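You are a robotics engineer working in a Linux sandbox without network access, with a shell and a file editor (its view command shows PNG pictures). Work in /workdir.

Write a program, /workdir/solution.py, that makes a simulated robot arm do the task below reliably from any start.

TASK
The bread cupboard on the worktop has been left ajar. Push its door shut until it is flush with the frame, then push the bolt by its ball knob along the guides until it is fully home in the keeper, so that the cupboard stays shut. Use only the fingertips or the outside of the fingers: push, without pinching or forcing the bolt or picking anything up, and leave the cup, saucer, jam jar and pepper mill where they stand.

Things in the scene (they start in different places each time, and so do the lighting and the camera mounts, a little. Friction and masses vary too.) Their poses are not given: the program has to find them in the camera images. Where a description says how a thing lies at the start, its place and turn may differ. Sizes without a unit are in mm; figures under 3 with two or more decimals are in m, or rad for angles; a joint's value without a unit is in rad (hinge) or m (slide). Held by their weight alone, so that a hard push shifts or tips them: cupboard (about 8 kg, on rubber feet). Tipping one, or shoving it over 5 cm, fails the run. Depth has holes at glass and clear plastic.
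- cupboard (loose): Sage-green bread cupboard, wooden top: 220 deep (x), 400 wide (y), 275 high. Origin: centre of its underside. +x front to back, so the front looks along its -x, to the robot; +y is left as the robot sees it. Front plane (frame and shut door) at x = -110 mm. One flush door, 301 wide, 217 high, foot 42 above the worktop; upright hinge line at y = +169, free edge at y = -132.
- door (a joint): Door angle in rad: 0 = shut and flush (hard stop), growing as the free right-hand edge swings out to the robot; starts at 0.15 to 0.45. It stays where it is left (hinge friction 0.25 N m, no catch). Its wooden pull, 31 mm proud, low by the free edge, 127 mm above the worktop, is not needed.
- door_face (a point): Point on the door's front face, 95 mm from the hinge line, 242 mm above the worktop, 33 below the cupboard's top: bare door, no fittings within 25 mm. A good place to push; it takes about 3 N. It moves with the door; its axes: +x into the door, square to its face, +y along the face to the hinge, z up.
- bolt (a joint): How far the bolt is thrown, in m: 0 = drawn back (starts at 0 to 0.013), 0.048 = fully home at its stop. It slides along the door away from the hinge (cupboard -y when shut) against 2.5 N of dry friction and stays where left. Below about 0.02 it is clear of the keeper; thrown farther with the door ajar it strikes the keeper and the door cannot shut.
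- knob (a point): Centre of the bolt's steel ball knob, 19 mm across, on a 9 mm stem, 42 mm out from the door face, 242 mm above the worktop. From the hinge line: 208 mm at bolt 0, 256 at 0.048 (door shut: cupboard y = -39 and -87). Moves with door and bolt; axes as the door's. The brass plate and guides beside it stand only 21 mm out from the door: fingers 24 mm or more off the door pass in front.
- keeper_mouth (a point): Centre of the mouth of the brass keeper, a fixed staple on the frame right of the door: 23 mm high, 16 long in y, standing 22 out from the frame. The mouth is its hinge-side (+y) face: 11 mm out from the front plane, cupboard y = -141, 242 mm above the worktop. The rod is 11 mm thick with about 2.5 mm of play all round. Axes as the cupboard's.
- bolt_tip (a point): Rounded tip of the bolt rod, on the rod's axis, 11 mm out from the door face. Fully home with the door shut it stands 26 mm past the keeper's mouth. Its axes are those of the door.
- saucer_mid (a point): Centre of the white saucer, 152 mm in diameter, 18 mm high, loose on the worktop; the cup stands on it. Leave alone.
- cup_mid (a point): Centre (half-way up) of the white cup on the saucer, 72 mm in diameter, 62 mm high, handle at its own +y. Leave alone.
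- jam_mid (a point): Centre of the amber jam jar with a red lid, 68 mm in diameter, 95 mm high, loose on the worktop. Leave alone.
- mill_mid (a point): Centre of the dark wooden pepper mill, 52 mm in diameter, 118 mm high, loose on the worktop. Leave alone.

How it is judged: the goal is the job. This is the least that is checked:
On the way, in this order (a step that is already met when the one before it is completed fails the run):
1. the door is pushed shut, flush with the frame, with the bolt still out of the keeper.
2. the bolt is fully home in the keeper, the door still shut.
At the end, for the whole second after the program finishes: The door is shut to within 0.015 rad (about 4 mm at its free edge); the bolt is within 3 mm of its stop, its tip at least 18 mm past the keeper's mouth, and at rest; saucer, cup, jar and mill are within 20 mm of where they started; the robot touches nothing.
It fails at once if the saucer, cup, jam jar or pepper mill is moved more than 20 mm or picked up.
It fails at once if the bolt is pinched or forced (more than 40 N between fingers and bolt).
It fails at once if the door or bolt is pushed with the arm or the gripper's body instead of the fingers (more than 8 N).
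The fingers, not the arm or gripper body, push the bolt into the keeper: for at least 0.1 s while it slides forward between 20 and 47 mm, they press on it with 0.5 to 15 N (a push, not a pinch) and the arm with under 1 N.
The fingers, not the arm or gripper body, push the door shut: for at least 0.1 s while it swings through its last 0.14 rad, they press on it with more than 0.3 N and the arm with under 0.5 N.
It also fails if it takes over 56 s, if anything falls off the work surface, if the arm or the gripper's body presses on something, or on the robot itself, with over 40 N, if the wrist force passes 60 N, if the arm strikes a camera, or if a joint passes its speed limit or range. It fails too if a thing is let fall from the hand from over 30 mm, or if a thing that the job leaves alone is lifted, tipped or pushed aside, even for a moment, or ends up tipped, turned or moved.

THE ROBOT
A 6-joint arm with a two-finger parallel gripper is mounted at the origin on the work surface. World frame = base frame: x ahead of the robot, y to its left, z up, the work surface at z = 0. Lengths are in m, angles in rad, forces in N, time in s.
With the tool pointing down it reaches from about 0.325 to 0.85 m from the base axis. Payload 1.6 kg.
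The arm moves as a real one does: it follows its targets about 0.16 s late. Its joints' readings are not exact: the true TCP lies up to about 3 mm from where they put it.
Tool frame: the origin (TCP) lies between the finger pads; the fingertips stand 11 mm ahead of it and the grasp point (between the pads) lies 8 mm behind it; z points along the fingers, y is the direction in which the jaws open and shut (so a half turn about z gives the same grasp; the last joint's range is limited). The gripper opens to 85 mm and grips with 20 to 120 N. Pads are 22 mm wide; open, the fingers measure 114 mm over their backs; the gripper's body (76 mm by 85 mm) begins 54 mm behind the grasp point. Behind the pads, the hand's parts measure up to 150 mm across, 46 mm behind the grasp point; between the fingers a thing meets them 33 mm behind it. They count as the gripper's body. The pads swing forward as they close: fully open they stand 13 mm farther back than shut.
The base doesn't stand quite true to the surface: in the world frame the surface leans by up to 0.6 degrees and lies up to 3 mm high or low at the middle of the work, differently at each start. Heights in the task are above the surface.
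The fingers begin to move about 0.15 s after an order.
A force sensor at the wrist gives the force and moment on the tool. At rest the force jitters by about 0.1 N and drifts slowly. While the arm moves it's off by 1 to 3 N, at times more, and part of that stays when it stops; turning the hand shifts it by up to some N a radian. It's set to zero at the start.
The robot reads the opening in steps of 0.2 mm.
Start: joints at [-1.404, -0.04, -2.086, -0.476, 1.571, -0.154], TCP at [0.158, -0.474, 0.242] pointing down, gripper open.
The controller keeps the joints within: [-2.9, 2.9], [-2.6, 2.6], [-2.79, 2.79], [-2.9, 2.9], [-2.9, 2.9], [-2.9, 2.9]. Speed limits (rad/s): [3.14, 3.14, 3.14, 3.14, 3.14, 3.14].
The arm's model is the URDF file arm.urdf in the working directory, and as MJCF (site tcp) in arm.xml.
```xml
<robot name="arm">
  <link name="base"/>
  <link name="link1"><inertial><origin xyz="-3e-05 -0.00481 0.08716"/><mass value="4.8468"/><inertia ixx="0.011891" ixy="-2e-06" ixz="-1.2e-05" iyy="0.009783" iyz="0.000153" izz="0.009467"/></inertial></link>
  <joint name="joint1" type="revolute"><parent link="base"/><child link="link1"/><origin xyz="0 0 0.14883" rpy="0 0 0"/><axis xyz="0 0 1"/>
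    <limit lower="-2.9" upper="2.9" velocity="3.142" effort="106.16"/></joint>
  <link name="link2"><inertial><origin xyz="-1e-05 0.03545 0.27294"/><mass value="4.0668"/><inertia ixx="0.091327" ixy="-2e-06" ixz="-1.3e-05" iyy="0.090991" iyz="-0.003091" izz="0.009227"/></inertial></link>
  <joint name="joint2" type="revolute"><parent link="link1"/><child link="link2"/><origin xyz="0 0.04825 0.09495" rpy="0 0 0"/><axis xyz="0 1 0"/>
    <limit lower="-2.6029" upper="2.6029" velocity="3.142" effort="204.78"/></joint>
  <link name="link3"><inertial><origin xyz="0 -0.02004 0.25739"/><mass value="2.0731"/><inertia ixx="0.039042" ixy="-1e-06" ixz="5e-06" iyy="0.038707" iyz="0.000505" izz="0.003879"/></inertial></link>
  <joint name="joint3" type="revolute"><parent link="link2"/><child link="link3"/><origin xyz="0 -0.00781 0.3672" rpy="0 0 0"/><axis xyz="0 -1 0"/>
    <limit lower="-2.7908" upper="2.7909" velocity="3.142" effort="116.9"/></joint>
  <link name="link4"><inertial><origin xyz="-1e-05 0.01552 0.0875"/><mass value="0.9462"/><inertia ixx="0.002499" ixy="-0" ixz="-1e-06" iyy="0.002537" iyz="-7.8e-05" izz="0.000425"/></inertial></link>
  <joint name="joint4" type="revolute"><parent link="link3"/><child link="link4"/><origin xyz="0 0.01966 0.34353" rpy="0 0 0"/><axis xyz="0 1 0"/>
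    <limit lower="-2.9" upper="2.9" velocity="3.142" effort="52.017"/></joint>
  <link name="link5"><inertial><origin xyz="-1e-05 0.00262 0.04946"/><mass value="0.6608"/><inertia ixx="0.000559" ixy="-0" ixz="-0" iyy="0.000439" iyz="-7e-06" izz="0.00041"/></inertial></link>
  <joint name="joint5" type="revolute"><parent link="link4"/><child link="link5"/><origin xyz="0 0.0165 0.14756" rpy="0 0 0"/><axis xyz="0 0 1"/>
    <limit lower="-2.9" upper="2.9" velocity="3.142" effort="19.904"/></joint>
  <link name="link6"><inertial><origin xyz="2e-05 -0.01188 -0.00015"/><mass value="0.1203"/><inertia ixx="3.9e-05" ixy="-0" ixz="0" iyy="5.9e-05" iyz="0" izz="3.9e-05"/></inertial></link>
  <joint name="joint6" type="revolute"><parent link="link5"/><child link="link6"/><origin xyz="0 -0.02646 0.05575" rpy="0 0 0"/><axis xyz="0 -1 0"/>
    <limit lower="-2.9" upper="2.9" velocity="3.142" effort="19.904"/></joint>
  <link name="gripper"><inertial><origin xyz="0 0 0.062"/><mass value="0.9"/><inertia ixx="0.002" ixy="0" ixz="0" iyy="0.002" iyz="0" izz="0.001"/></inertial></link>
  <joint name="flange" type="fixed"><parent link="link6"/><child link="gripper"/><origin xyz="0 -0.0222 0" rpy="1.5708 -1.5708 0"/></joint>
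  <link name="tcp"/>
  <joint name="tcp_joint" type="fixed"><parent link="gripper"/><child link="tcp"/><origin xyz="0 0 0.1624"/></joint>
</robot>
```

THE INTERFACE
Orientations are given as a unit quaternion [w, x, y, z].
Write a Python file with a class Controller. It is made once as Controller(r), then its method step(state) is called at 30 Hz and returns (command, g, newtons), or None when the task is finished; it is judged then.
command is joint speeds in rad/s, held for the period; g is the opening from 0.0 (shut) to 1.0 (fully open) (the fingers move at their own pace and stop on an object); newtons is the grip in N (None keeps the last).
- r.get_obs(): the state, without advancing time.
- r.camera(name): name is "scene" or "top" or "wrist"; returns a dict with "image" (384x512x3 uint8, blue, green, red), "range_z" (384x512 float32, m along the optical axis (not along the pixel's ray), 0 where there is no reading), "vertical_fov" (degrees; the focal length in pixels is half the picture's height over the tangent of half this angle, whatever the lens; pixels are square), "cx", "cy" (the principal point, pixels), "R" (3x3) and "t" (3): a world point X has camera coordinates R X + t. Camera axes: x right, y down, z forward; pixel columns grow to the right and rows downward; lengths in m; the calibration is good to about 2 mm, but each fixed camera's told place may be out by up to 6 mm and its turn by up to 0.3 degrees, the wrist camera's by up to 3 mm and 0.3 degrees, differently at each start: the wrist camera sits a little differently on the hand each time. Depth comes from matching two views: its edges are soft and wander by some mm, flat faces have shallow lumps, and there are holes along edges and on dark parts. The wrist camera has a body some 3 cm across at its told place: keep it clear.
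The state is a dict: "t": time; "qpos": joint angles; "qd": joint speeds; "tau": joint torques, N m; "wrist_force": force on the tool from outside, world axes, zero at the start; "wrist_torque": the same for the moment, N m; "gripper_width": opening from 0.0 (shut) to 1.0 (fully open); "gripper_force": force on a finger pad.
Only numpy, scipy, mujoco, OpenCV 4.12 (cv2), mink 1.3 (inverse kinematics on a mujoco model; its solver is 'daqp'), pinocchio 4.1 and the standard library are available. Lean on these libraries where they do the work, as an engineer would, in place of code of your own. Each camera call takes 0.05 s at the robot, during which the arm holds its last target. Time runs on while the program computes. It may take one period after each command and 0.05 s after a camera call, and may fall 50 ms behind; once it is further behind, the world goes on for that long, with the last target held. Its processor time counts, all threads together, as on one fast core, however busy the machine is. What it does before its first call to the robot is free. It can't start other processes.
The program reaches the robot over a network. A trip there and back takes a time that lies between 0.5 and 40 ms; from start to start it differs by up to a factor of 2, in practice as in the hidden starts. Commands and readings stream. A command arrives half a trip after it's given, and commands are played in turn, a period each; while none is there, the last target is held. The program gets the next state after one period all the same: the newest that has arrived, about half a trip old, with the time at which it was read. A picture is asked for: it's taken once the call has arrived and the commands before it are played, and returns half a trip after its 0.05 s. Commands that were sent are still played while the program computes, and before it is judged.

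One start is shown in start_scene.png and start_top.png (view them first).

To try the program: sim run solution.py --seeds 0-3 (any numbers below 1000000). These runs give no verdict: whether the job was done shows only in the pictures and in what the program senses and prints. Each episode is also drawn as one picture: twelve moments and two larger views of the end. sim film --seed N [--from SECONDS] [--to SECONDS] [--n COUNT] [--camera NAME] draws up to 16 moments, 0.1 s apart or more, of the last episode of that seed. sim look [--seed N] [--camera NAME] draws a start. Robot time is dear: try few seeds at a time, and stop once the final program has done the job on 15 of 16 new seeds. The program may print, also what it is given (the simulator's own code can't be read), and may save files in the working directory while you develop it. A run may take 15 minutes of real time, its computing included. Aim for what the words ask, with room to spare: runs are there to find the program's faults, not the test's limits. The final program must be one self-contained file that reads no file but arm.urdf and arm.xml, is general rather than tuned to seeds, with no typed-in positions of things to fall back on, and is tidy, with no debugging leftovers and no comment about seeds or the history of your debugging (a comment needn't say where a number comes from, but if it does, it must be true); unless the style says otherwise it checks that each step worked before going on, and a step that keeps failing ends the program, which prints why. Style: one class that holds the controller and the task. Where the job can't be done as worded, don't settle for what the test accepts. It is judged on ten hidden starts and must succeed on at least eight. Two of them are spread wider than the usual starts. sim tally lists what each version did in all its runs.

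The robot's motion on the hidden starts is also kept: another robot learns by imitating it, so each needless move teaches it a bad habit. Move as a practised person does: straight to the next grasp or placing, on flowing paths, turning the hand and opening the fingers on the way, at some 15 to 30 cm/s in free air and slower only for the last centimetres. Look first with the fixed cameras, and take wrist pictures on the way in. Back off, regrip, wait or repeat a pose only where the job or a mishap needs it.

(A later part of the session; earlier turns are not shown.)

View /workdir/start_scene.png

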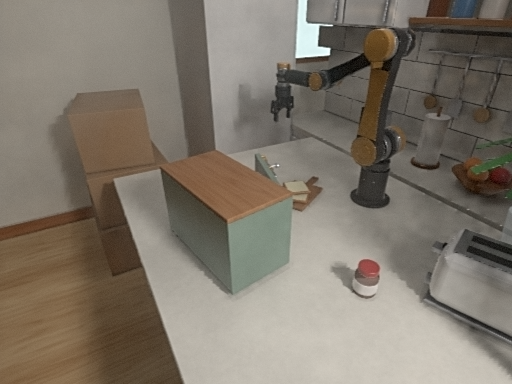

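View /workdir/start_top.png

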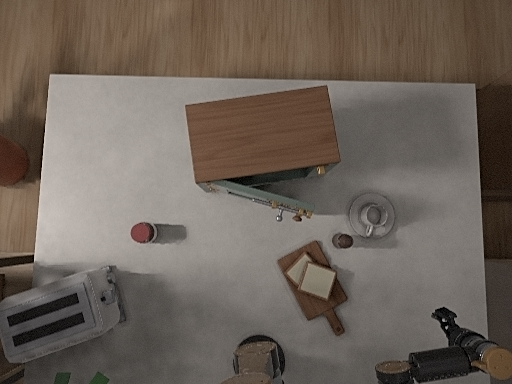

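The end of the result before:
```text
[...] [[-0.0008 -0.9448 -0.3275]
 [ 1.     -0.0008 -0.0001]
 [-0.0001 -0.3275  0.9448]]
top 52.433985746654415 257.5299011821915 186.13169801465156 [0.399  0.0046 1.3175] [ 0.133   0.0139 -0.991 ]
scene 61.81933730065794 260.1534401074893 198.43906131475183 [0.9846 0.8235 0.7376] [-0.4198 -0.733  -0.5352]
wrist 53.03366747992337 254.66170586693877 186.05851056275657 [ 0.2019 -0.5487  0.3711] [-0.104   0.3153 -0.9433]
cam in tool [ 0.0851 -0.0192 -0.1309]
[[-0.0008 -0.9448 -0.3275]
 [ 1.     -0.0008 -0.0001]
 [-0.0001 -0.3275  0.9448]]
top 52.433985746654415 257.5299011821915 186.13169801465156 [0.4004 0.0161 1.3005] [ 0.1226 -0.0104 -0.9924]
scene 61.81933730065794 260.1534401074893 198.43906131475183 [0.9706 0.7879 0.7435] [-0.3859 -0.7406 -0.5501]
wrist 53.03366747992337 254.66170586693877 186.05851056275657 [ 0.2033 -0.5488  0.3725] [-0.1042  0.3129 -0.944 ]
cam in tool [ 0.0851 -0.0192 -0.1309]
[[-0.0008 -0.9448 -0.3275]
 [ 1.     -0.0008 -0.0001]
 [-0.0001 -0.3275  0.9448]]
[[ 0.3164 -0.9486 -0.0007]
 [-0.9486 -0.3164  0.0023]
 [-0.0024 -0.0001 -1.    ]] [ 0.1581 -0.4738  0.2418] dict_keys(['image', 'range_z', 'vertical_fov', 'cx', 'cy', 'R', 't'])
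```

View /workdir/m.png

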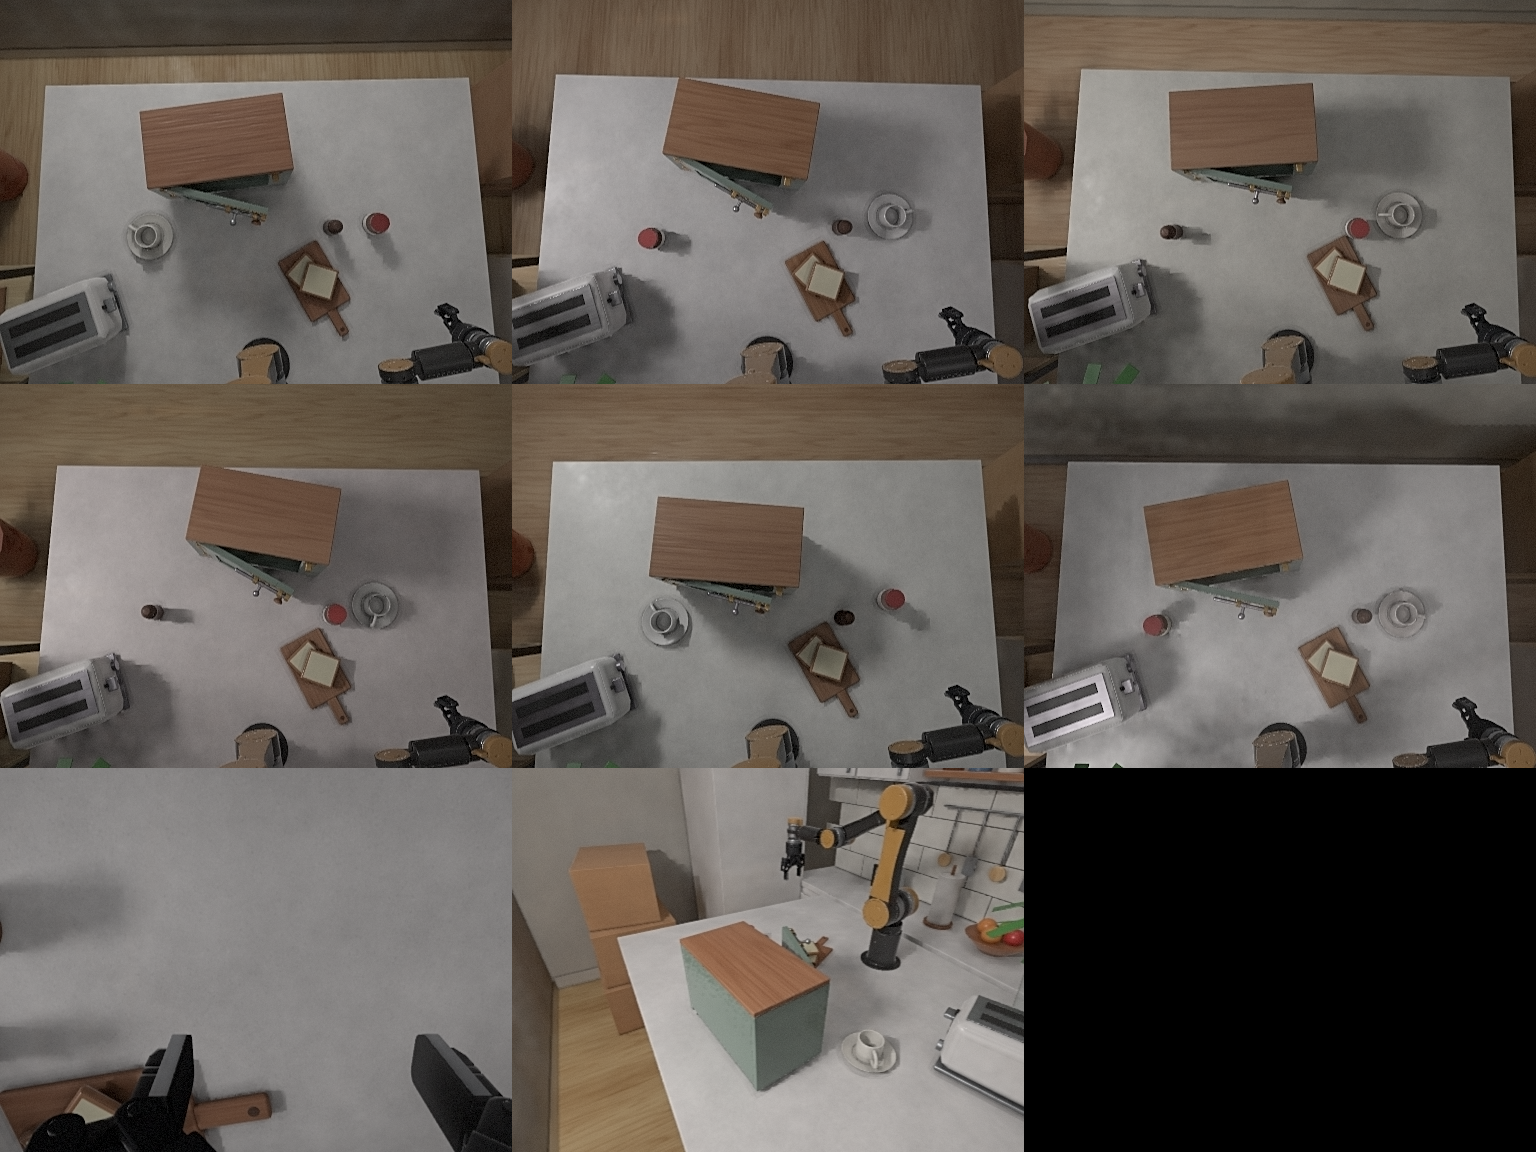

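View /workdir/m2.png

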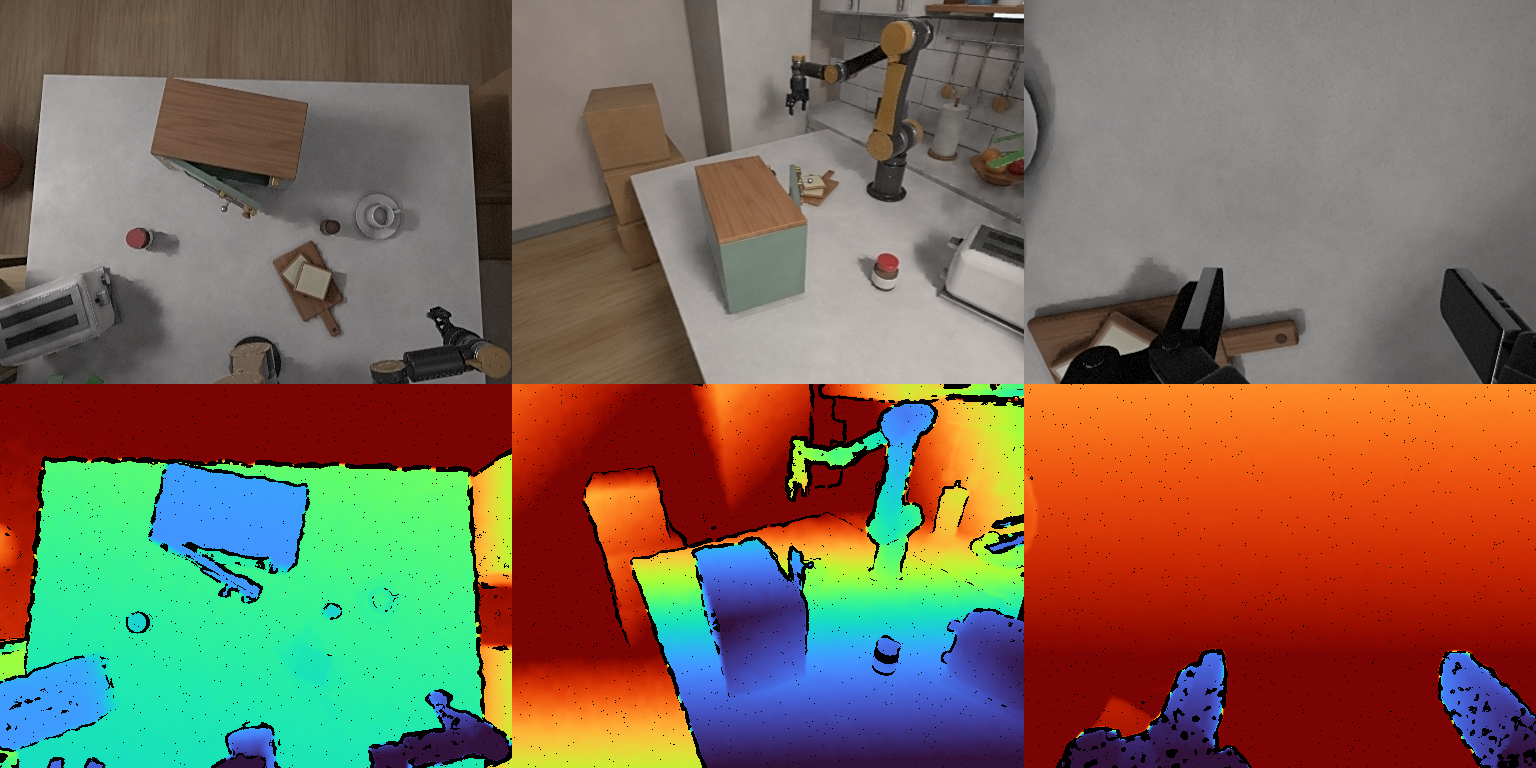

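```bash
cd /workdir; cat > a.py <<'E'
import cv2,numpy as np,pickle,glob
np.set_printoptions(precision=4,suppress=True,linewidth=150)
def cloud(c):
    z=c['range_z'];h,w=z.shape;f=h/2/np.tan(np.radians(c['vertical_fov'])/2)
    u,v=np.meshgrid(np.arange(w),np.arange(h))
    P=np.dstack([(u-c['cx'])/f*z,(v-c['cy'])/f*z,z])
    return (P-c['t'])@c['R'],z>0
if __name__=='__main__':
  T=[]
  for f in sorted(glob.glob('data/g*')):
    d=pickle.load(open(f,'rb'));c=d['top']
    P,ok=cloud(c)
    m=(ok&(abs(P[...,2]-.275)<.02)&(P[...,0]>.3)).astype('uint8')
    m=cv2.morphologyEx(m,cv2.MORPH_CLOSE,np.ones((2,2)))
    m=cv2.morphologyEx(m,cv2.MORPH_OPEN,np.ones((13,13)))
    n,l,s,_=cv2.connectedComponentsWithStats(m);k=1+np.argmax(s[1:,4])
    Q=P[(l==k)&ok];r=cv2.minAreaRect(Q[:,:2].astype('float32'))
    print(np.array(r[0]),np.array(r[1]),r[2],np.median(Q[:,2]),Q[:,2].std())
    u,v=s[k,0]+s[k,2]//2,s[k,1]+s[k,3]//2
    sl=np.s_[max(v-70,0):max(v-70,0)+170,u-100:u+100]
    im=cv2.resize(c['image'][sl],None,fx=2.5,fy=2.5,interpolation=cv2.INTER_CUBIC)
    h=cv2.applyColorMap(np.clip((P[...,2]-.2)/.09*255,0,255).astype('uint8'),cv2.COLORMAP_TURBO);h[~ok]=0
    T.append(np.vstack([im,cv2.resize(h[sl],None,fx=2.5,fy=2.5,interpolation=0)]))
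  cv2.imwrite('m.png',np.vstack([np.hstack(T[:3]),np.hstack(T[3:])]))
  import mujoco,mink
  from scipy.spatial.transform import Rotation as Ro
  m=mujoco.MjModel.from_xml_path('arm.xml')
  for x,y,yaw in [(.48,.07,0),(.44,.07,0),(.40,.07,0),(.44,-.08,.25),(.44,-.08,-.25),(.40,-.08,0)]:
    for tilt in (15,25,30,40):
      cf=mink.Configuration(m);cf.update(np.array([0,-.04,-2.086,-.476,1.571,0]))
      R=Ro.from_euler('z',yaw)*Ro.from_euler('y',-np.radians(tilt))*Ro.from_euler('x',np.pi)
      t=mink.FrameTask('tcp','site',1,.3,lm_damping=1e-3);t.set_target(mink.SE3.from_rotation_and_translation(mink.SO3.from_matrix(R.as_matrix()),np.array([x,y,.25])))
      for i in range(100): cf.integrate_inplace(mink.solve_ik(cf,[t],.1,'daqp',1e-4),.1)
      print(x,y,yaw,tilt,cf.q,cf.data.xpos[3],cf.data.xpos[4],np.linalg.norm(t.compute_error(cf)).round(4))
E
python3 a.py
```

View /workdir/m.png

```text
[0.693  0.0775] [0.4035 0.231 ] 82.25389862060547 0.2803070003406989 0.004699897696869997
[0.6724 0.131 ] [0.2253 0.3961] 4.727771759033203 0.27566525867657293 0.004436753504018503
[0.6608 0.1245] [0.2166 0.3962] 6.067509174346924 0.26552496042848533 0.0032519207443597754
[ 0.6903 -0.0604] [0.4001 0.2237] 78.60444641113281 0.2779361804716287 0.004179160172027709
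[0.6902 0.0004] [0.3989 0.2205] 81.07502746582031 0.27256795544405377 0.004353055130647025
[0.6025 0.1145] [0.3941 0.2188] 85.79167175292969 0.27096066966828114 0.004018290737956928
0.48 0.07 0 15 [-0.0155 -0.1269 -2.3436 -0.9077  1.5748 -0.015 ] [-0.0458  0.0412  0.608 ] [0.2288 0.0566 0.4013] 0.0
0.48 0.07 0 25 [-0.0169 -0.0686 -2.4748 -1.2716  1.5779 -0.0153] [-0.0245  0.0409  0.6101] [0.2063 0.0566 0.3554] 0.0
0.48 0.07 0 30 [-0.0177 -0.0059 -2.5287 -1.4755  1.5796 -0.0153] [-0.0015  0.0405  0.611 ] [0.1981 0.0566 0.3311] 0.0
0.48 0.07 0 40 [-0.0192  0.1933 -2.6019 -1.9225  1.5831 -0.0147] [0.0713 0.0391 0.6041] [0.1883 0.0565 0.281 ] 0.0
0.44 0.07 0 15 [-0.0172 -0.2566 -2.4406 -0.875   1.5752 -0.0166] [-0.0925  0.042   0.599 ] [0.1887 0.0569 0.4013] 0.0
0.44 0.07 0 25 [-0.0189 -0.1976 -2.5769 -1.2448  1.5788 -0.0171] [-0.0713  0.0418  0.6038] [0.1663 0.057  0.3554] 0.0
0.44 0.07 0 30 [-0.0198 -0.1267 -2.6349 -1.4609  1.5807 -0.0171] [-0.0456  0.0413  0.608 ] [0.1581 0.057  0.3311] 0.0
0.44 0.07 0 40 [-0.0217  0.1175 -2.7167 -1.9615  1.5848 -0.0167] [0.0439 0.0395 0.6084] [0.1483 0.0569 0.281 ] 0.0
0.4 0.07 0 15 [-0.0191 -0.4063 -2.528  -0.8127  1.5757 -0.0185] [-0.1443  0.0432  0.5811] [0.1487 0.0573 0.4013] 0.0
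0.4 0.07 0 25 [-0.0213 -0.3554 -2.6702 -1.1802  1.5798 -0.0193] [-0.1269  0.0432  0.588 ] [0.1262 0.0574 0.3554] 0.0
0.4 0.07 0 30 [-0.0225 -0.2789 -2.7337 -1.4075  1.582  -0.0195] [-0.1001  0.0427  0.5968] [0.1181 0.0575 0.3311] 0.0
0.4 0.07 0 40 [-0.0102 -0.0063 -2.7908 -1.8965  1.5712 -0.0079] [-0.0019  0.0405  0.611 ] [0.1184 0.0589 0.2891] 0.0196
0.44 -0.08 0.25 15 [-0.4306 -0.2687 -2.4095 -0.7753  1.7344 -0.6637] [-0.0717  0.0774  0.5978] [ 0.1993 -0.0254  0.4124] 0.0
0.44 -0.08 0.25 25 [-0.4907 -0.2555 -2.5363 -1.0415  1.86   -0.692 ] [-0.0628  0.0794  0.5991] [ 0.1762 -0.026   0.3751] 0.0
0.44 -0.08 0.25 30 [-0.5225 -0.223  -2.5953 -1.1936  1.9273 -0.701 ] [-0.0502  0.0756  0.6019] [ 0.1667 -0.0266  0.3551] 0.0
0.44 -0.08 0.25 40 [-0.5878 -0.0791 -2.6981 -1.5598  2.0688 -0.705 ] [-0.0017  0.0497  0.6098] [ 0.1519 -0.029   0.3121] 0.0
0.44 -0.08 -0.25 15 [-0.3664 -0.254  -2.4377 -0.873   1.6009 -0.1125] [-0.0717  0.0708  0.5992] [ 0.1977 -0.0115  0.4016] 0.0
0.44 -0.08 -0.25 25 [-0.3779 -0.1985 -2.5752 -1.239   1.6247 -0.116 ] [-0.0524  0.0643  0.6038] [ 0.176  -0.0052  0.3559] 0.0
0.44 -0.08 -0.25 30 [-0.3841 -0.1299 -2.6341 -1.4531  1.6377 -0.1163] [-0.029   0.0553  0.6079] [ 0.168  -0.0031  0.3318] 0.0
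0.44 -0.08 -0.25 40 [-0.3974  0.1104 -2.7188 -1.9512  1.6653 -0.1133] [0.053  0.0216 0.6087] [ 0.1579 -0.0011  0.2818] 0.0
0.4 -0.08 0 15 [-0.4454 -0.4141 -2.5156 -0.7679  1.6825 -0.4321] [-0.1159  0.1002  0.5799] [ 0.1599 -0.0098  0.4061] 0.0
0.4 -0.08 0 25 [-0.4929 -0.3952 -2.6559 -1.0797  1.7721 -0.4531] [-0.1054  0.1025  0.5827] [ 0.1373 -0.0055  0.364 ] 0.0
0.4 -0.08 0 30 [-0.519  -0.3461 -2.7215 -1.2693  1.8214 -0.4594] [-0.0881  0.0969  0.5892] [ 0.1285 -0.0042  0.3417] 0.0
0.4 -0.08 0 40 [-0.5616 -0.1492 -2.7908 -1.6658  1.9152 -0.4568] [-0.0247  0.0633  0.6069] [ 0.1252 -0.0078  0.3054] 0.0241
```

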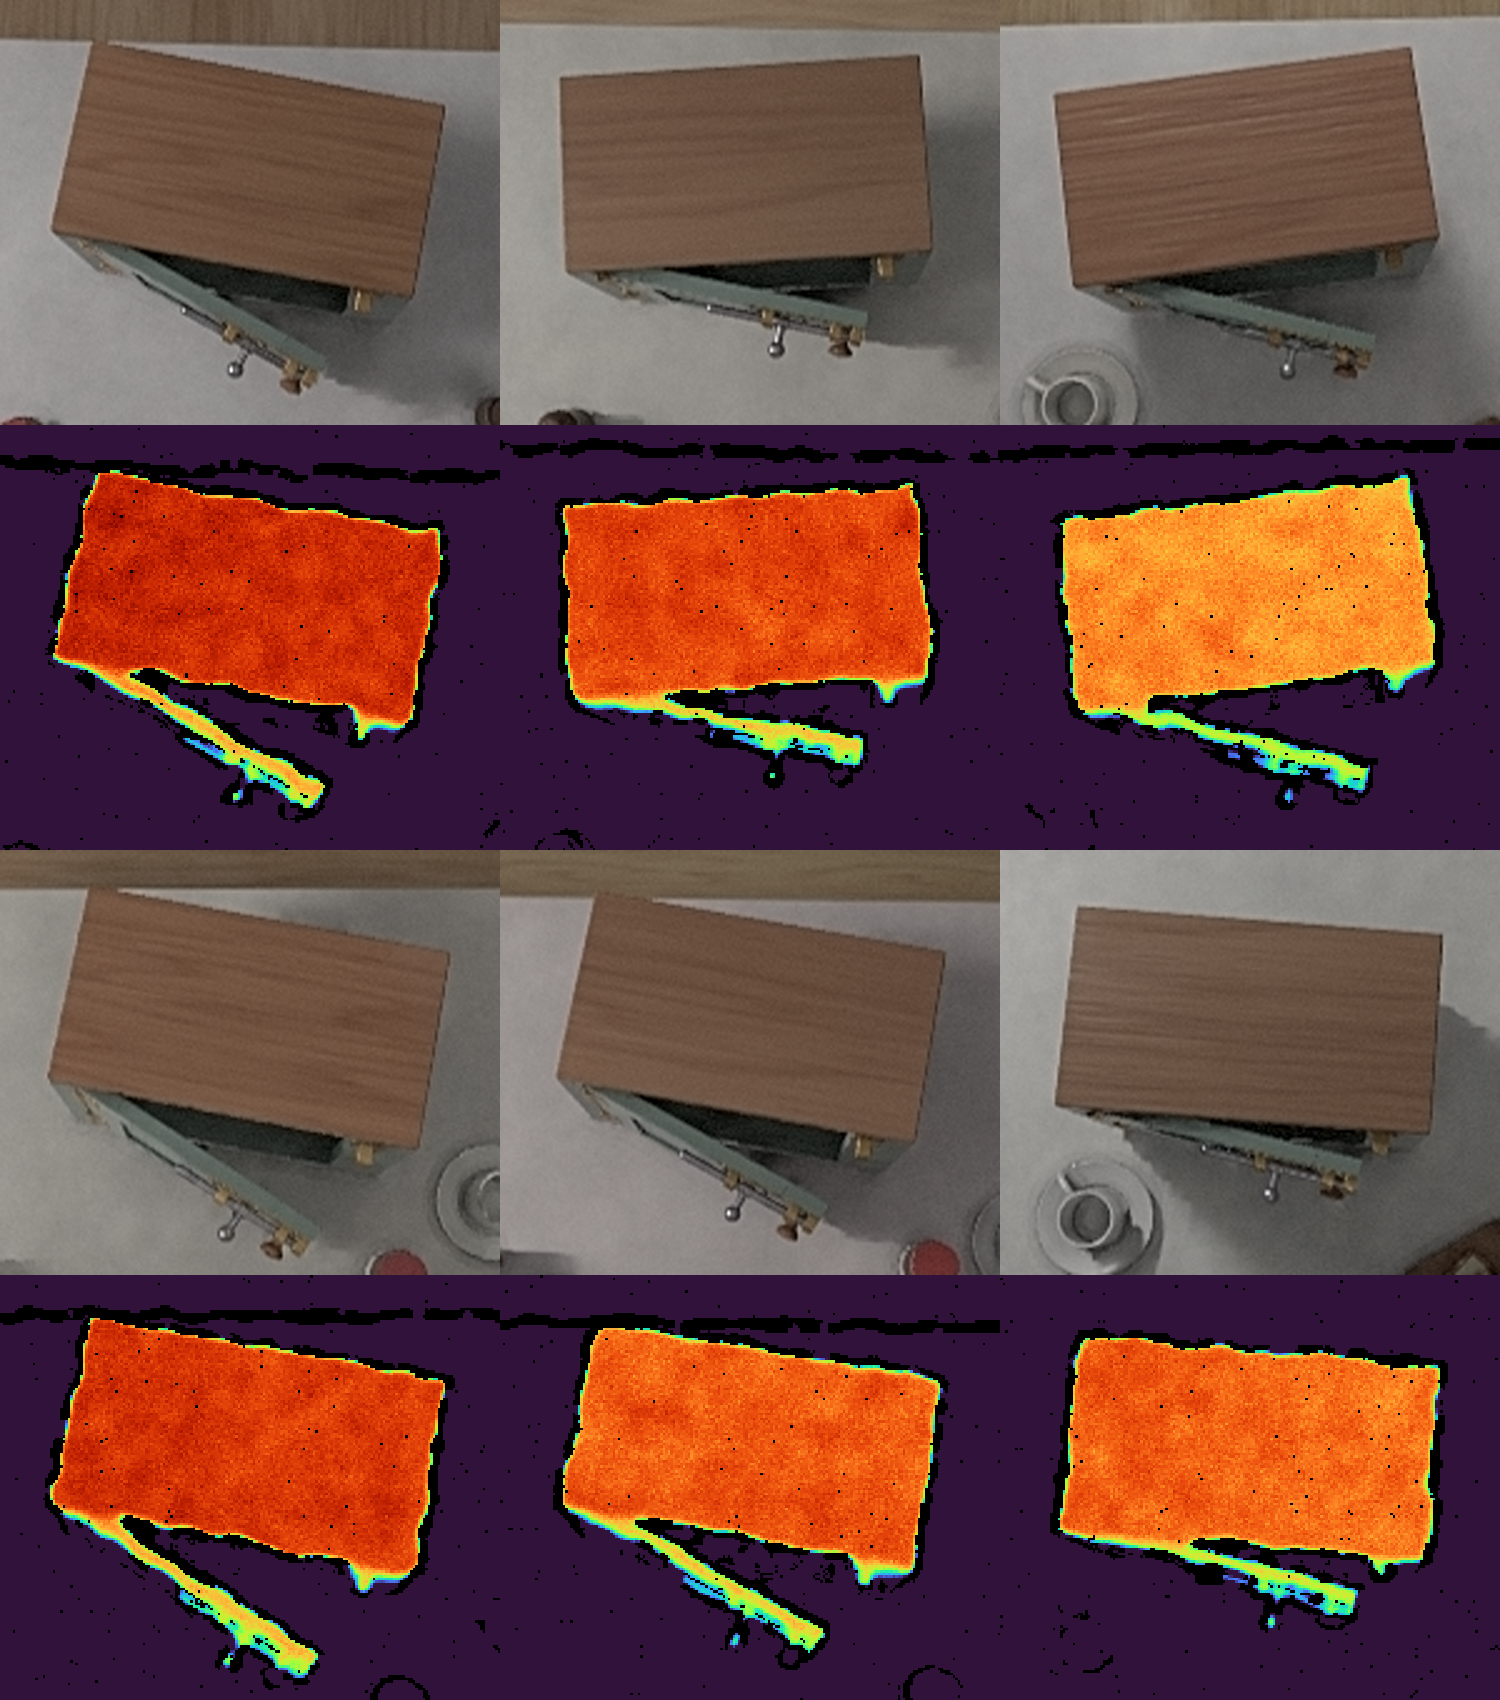

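```bash
cd /workdir; cat > solution.py <<'E'
"""Push the bread cupboard's door shut, then push its bolt home, with the shut fingers."""
import cv2
import mink
import mujoco
import numpy as np
from scipy.interpolate import BSpline
from scipy.optimize import least_squares
from scipy.spatial.transform import Rotation, Slerp

DT = 1 / 30

# The cupboard, in its own frame.
HALF_DEPTH, HALF_WIDTH, HEIGHT = 0.110, 0.200, 0.275
HINGE = np.array([-HALF_DEPTH, 0.169])
DOOR_WIDTH, DOOR_TOP = 0.301, 0.259
PUSH_RADIUS, PUSH_HEIGHT = 0.095, 0.242
KNOB_OUT, KNOB_RADIUS = 0.042, 0.0095
KNOB_DRAWN, BOLT_THROW = 0.208, 0.048

# The shut fingers.
TIP_AHEAD, PAD_HALF_WIDTH, FINGER_THICKNESS = 0.011, 0.011, 0.008

FREE_SPEED, PUSH_SPEED, CREEP_SPEED = 0.28, 0.05, 0.008
ACCEL = 0.6


class Failure(Exception):
    pass


class Controller:
    def __init__(self, r):
        self.model = mujoco.MjModel.from_xml_path("arm.xml")
        self.data = mujoco.MjData(self.model)
        self.config = mink.Configuration(self.model)
        self.ik_task = mink.FrameTask("tcp", "site", 1.0, 0.3, lm_damping=1e-3)
        self.ik_limits = [mink.ConfigurationLimit(self.model, min_distance_from_limits=0.02)]
        self.r = r
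        self.state = None
        self.job = self.run()

    def step(self, state):
        self.state = state
        try:
            return next(self.job), 0.0, 20.0
        except StopIteration:
            return None
        except Failure as why:
            print("Stopped:", why)
            return None

    def run(self):
        self.config.update(self.state["qpos"])
        self.find_cupboard(self.r.camera("top"))
        self.tilt = np.radians(26)
        self.pose = self.seen.copy()
        self.target, start_turn = self.tip(self.state["qpos"])
        self.hand = Rotation.from_euler("xyz", [np.pi, -self.tilt, self.pose[3]])
        a = self.door_angle
        print(self.pose, a)
        near = self.door_tip(a, 0.05)
        start = self.target
        over = np.array([near[0] - 0.03, -0.10, 0.36])
        ctrl = [start, (start + over) / 2 + [0, 0, 0.05], over, near + [-0.01, -0.02, 0.09], near, self.door_tip(a, 0.02)]
        ctrl += [self.door_tip(b, 0) for b in np.linspace(a, 0, 5)] + [self.door_tip(0, -0.02)]
        path = self.spline(ctrl)
        gap = np.linalg.norm(path - self.door_tip(a, 0), axis=1)
        limit = np.full(len(path), FREE_SPEED)
        limit[np.argmax(gap < 0.02):] = PUSH_SPEED
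        limit[(path[:, 0] > self.door_tip(0, 0.010)[0]) & (limit < FREE_SPEED)] = CREEP_SPEED
        slerp = Slerp([0, 1], Rotation.concatenate([start_turn, self.hand]))
        shots = [-0.2, -0.1, 0.0]
        f0 = None
        for cmd in self.follow(path, limit, slerp):
            yield cmd
            if shots and self.target[1] > shots[0]:
                shots.pop(0)
                self.r.camera("wrist")
            if self.speed < 0.051 and self.target[1] > 0.05:
                if f0 is None:
                    f0 = self.force()
                if (self.force() - f0)[0] < -9:
                    break
        touch = self.tip(self.state["qpos"])[0]
        print("touch", touch, self.door_tip(0, 0), self.target)
        self.pose[:3] += self.to_world_dir([touch[0] - self.door_tip(0, 0)[0], 0, 0])
        self.target[0] -= touch[0] - self.door_tip(0, 0)[0]
        self.seen = self.pose.copy()
        k0 = self.knob_tip(0.0)
        ctrl = [self.target, self.target + [-0.012, 0, 0], [k0[0] - 0.008, self.target[1], k0[2]], k0 + [-0.004, 0.07, 0], k0 + [0, 0.04, 0], k0 + [0, 0.02, 0], k0, self.knob_tip(BOLT_THROW + 0.02)]
        path = self.spline(ctrl)
        limit = np.full(len(path), 0.18)
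        limit[path[:, 1] < k0[1] + 0.012] = 0.04
        limit[path[:, 1] < k0[1] - BOLT_THROW + 0.012] = CREEP_SPEED
        f0 = None
        shots = [0.02]
        for cmd in self.follow(path, limit):
            yield cmd
            if shots and self.target[1] < shots[0]:
                shots.pop(0)
                self.r.camera("wrist")
            if self.target[1] < k0[1] + 0.012:
                if f0 is None:
                    f0 = self.force()
                if (self.force() - f0)[1] > 9:
                    break
        touch = self.tip(self.state["qpos"])[0]
        print("touch", touch, self.knob_tip(BOLT_THROW), self.target)
        t = self.target
        path = self.spline([t, t + [0, 0.01, 0], t + [-0.005, 0.02, 0.005], t + [-0.04, 0.02, 0.07]])
        yield from self.follow(path, np.full(len(path), 0.18))
        for _ in range(6):
            yield np.zeros(6)
        self.r.camera("wrist")

    def door_tip(self, angle, out):
        along = np.array([-np.sin(angle), -np.cos(angle)])
        normal = np.array([-np.cos(angle), np.sin(angle)])
        corner = np.append(HINGE + PUSH_RADIUS * along + out * normal, PUSH_HEIGHT)
        return corner - PAD_HALF_WIDTH * np.array([np.cos(self.tilt), 0, np.sin(self.tilt)])

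    def knob_tip(self, throw):
        side = [-HALF_DEPTH - KNOB_OUT - 0.002, HINGE[1] - KNOB_DRAWN - throw + KNOB_RADIUS + FINGER_THICKNESS, PUSH_HEIGHT]
        return side + 0.011 * np.array([np.sin(self.tilt), 0, -np.cos(self.tilt)])

    def to_world_dir(self, v):
        return Rotation.from_euler("z", self.pose[3]).apply(v)

    def force(self):
        return Rotation.from_euler("z", -self.pose[3]).apply(self.state["wrist_force"])

    def tip(self, q):
        self.data.qpos[:] = q
        mujoco.mj_kinematics(self.model, self.data)
        site = self.data.site("tcp")
        turn = site.xmat.reshape(3, 3)
        return self.to_local(site.xpos + TIP_AHEAD * turn[:, 2], self.pose), Rotation.from_matrix(turn)

    @staticmethod
    def to_local(points, pose):
        return (points - pose[:3]) @ Rotation.from_euler("z", pose[3]).as_matrix()

    @staticmethod
    def to_world(points, pose):
        return points @ Rotation.from_euler("z", pose[3]).as_matrix().T + pose[:3]

    @staticmethod
    def spline(control):
        n = len(control)
        knots = np.r_[0, 0, 0, np.linspace(0, 1, n - 2), 1, 1, 1]
        return BSpline(knots, np.array(control), 3)(np.linspace(0, 1, 80 * n))

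    def follow(self, path, limit, slerp=None):
        steps = np.diff(path, axis=0)
        ds = np.linalg.norm(steps, axis=1) + 1e-9
        s = np.r_[0, np.cumsum(ds)]
        bend = np.linalg.norm(np.diff(steps / ds[:, None], axis=0), axis=1) / ds[1:]
        limit = np.minimum(limit, np.r_[np.inf, np.sqrt(ACCEL / (bend + 1e-6)), 0.005])
        limit = np.sqrt(np.minimum.accumulate((limit**2 + 2 * ACCEL * s)[::-1])[::-1] - 2 * ACCEL * s)
        done, self.speed = 0.0, 0.0
        while done < s[-1]:
            self.speed = min(self.speed + ACCEL * DT, np.interp(done + self.speed * DT / 2, s, limit))
            done += self.speed * DT
            self.target = np.array([np.interp(done, s, c) for c in path.T])
            turn = self.hand
            if slerp is not None:
                u = min(done / (0.75 * s[-1]), 1.0)
                turn = slerp(u * u * (3 - 2 * u))
            yield self.command(turn)

    def command(self, turn):
        self.pose += 0.2 * (self.seen - self.pose)
        matrix = turn.as_matrix()
        tcp = self.to_world(self.target, self.pose) - TIP_AHEAD * matrix[:, 2]
        self.ik_task.set_target(mink.SE3.from_rotation_and_translation(mink.SO3.from_matrix(matrix), tcp))
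        before = self.config.q
        for _ in range(2):
            rate = mink.solve_ik(self.config, [self.ik_task], DT, "daqp", 1e-6, limits=self.ik_limits)
            self.config.integrate_inplace(rate, DT)
        rate = (self.config.q - before) / DT
        rate /= max(1.0, np.abs(rate).max() / 2.0)
        self.config.update(before + rate * DT)
        return rate

    @staticmethod
    def focal(shot):
        return shot["image"].shape[0] / 2 / np.tan(np.radians(shot["vertical_fov"]) / 2)

    def cloud(self, shot, stride=1):
        z = shot["range_z"][::stride, ::stride]
        v, u = np.indices(z.shape) * stride
        f = self.focal(shot)
        points = np.dstack([(u - shot["cx"]) / f * z, (v - shot["cy"]) / f * z, z])
        return (points - shot["t"]) @ shot["R"], z > 0

    def find_cupboard(self, shot):
        points, valid = self.cloud(shot)
        mask = (valid & (np.abs(points[..., 2] - HEIGHT) < 0.022)).astype(np.uint8)
        mask = cv2.morphologyEx(mask, cv2.MORPH_CLOSE, np.ones((2, 2)))
        mask = cv2.morphologyEx(mask, cv2.MORPH_OPEN, cv2.getStructuringElement(cv2.MORPH_ELLIPSE, (17, 17)))
        count, labels = cv2.connectedComponents(mask)
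        for label in range(1, count):
            patch = points[(labels == label) & valid]
            centre, size, degrees = cv2.minAreaRect(patch[:, :2].astype(np.float32))
            if abs(min(size) - 2 * HALF_DEPTH) < 0.04 and abs(max(size) - 2 * HALF_WIDTH) < 0.04:
                break
        else:
            raise Failure("no cupboard top in the top camera's picture")
        yaw = np.radians(degrees + (90 if size[0] > size[1] else 0))
        yaw = (yaw + np.pi / 2) % np.pi - np.pi / 2
        self.seen = np.array([*centre, np.median(patch[:, 2]) - HEIGHT, yaw])
        self.seen[2] = 0
        local = self.to_local(points[valid], np.array([*centre, np.median(patch[:, 2]) - HEIGHT, yaw]))
        d = local[:, :2] - HINGE
        radius = np.linalg.norm(d, axis=1)
        angle = np.arctan2(-d[:, 0], -d[:, 1])
        on = (np.abs(local[:, 2] - DOOR_TOP) < 0.008) & (radius > 0.15) & (radius < 0.29) & (angle > 0.04) & (angle < 1.2)
        self.door_angle = np.median(angle[on] + 0.007 / radius[on])
E
cat > wrap.py <<'E'

import pickle as _p, os as _os, time as _t
_Base = Controller
class _R:
    def __init__(s, r, log): s.r=r; s.log=log
    def get_obs(s): return s.r.get_obs()
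    def camera(s, n):
        c=s.r.camera(n); s.log['shots'].append((n,len(s.log['rows']),c)); return c
class Controller(_Base):
    def __init__(s, r):
        s._log={'shots':[],'rows':[]}
        super().__init__(_R(r,s._log))
    def step(s, st):
        t0=_t.process_time()
        out=super().step(st)
        s._log['rows'].append(dict(st=st,cpu=_t.process_time()-t0,q=s.config.q,target=np.array(getattr(s,'target',[0,0,0])),pose=np.array(getattr(s,'pose',[0]*4)),seen=np.array(getattr(s,'seen',[0]*4))))
        if out is None:
            n='logs/%d_%d.pkl'%(_t.time()%1e6,_os.getpid()); print(n,'t=%.2f'%st['t'], 'cpu',np.sort([r['cpu'] for r in s._log['rows']])[::-1][:5].round(3))
            _p.dump(s._log,open(n,'wb'))
        return out
E
mkdir -p logs; cat solution.py wrap.py > dev.py; sim run dev.py --seeds 0-1
```

```text
seed 0: ran (11.31 s)
  peaks (forces smoothed over 0.04 s; joint_speed as a share of its limit): {'wrist_N': 17.96, 'joint_speed': 0.25}
  printed:
    [ 0.68900478 -0.05952071  0.         -0.18788229] 0.38856518715252497
    touch [-0.11633362  0.07405703  0.23779443] [-0.11988673  0.074       0.23717792] [-0.11527735  0.07407026  0.23717792]
    touch [-0.14890479 -0.05820132  0.23275398] [-0.14917792 -0.0695      0.23211327] [-0.14917792 -0.06140276  0.23211327]
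    logs/219518_2168.pkl t=9.96 cpu [0.04  0.007 0.006 0.004 0.003]
seed 1: ran (8.01 s)
  peaks (forces smoothed over 0.04 s; joint_speed as a share of its limit): {'wrist_N': 19.78, 'joint_speed': 0.27}
  printed:
    [0.66242915 0.12469289 0.         0.12707689] 0.37894990875857343
    touch [-0.14555549  0.07879896  0.23813404] [-0.11988673  0.074       0.23717792] [-0.13831923  0.07595011  0.23717792]
    touch [-0.14858099 -0.00391484  0.2331737 ] [-0.14917792 -0.0695      0.23211327] [-0.14917792 -0.0140965   0.23211327]
    logs/219515_2166.pkl t=6.66 cpu [0.047 0.006 0.005 0.005 0.005]
seed 0 drawn, picture: /workdir/pics/film_8_0.png
seed 1 drawn, picture: /workdir/pics/film_8_1.png
2 run
```

```bash
cd /workdir; cat > pl.py <<'E'
import sys,pickle,numpy as np,cv2
import matplotlib; matplotlib.use('Agg'); import matplotlib.pyplot as plt
from solution import Controller
from scipy.spatial.transform import Rotation as Ro
C=Controller(None)
fs=sys.argv[1:]
fig,ax=plt.subplots(3,len(fs),figsize=(8*len(fs),11),squeeze=False);ims=[]
for j,f in enumerate(fs):
    L=pickle.load(open(f,'rb'));R=L['rows'];t=np.array([r['st']['t'] for r in R]);C.pose=R[-1]['pose']
    P=np.array([C.tip(r['st']['qpos'])[0] for r in R]);T=np.array([C.tip(r['q'])[0] for r in R])
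    F=Ro.from_euler('z',-C.pose[3]).apply([r['st']['wrist_force'] for r in R])
    ax[0,j].plot(t,P);ax[0,j].plot(t,T,':');ax[0,j].set_ylim(-.3,.4);ax[1,j].plot(t,F,'.-');ax[2,j].plot(t[1:],np.linalg.norm(np.diff(P,axis=0),axis=1)/np.maximum(np.diff(t),1e-3))
    for a in ax[:,j]:a.grid()
    ims.append(np.hstack([c['image'] for n,i,c in L['shots'] if n=='wrist']))
plt.tight_layout();plt.savefig('m.png')
w=max(i.shape[1] for i in ims);cv2.imwrite('m2.png',np.vstack([np.pad(i,((0,0),(0,w-i.shape[1]),(0,0))) for i in ims]))
E
python3 pl.py logs/219518_2168.pkl logs/219515_2166.pkl
```

View /workdir/pics/film_8_1.png

View /workdir/m.png

View /workdir/m2.png

```text
Traceback (most recent call last):
  File "/workdir/pl.py", line 2, in <module>
    import matplotlib; matplotlib.use('Agg'); import matplotlib.pyplot as plt
    ^^^^^^^^^^^^^^^^^
ModuleNotFoundError: No module named 'matplotlib'
```

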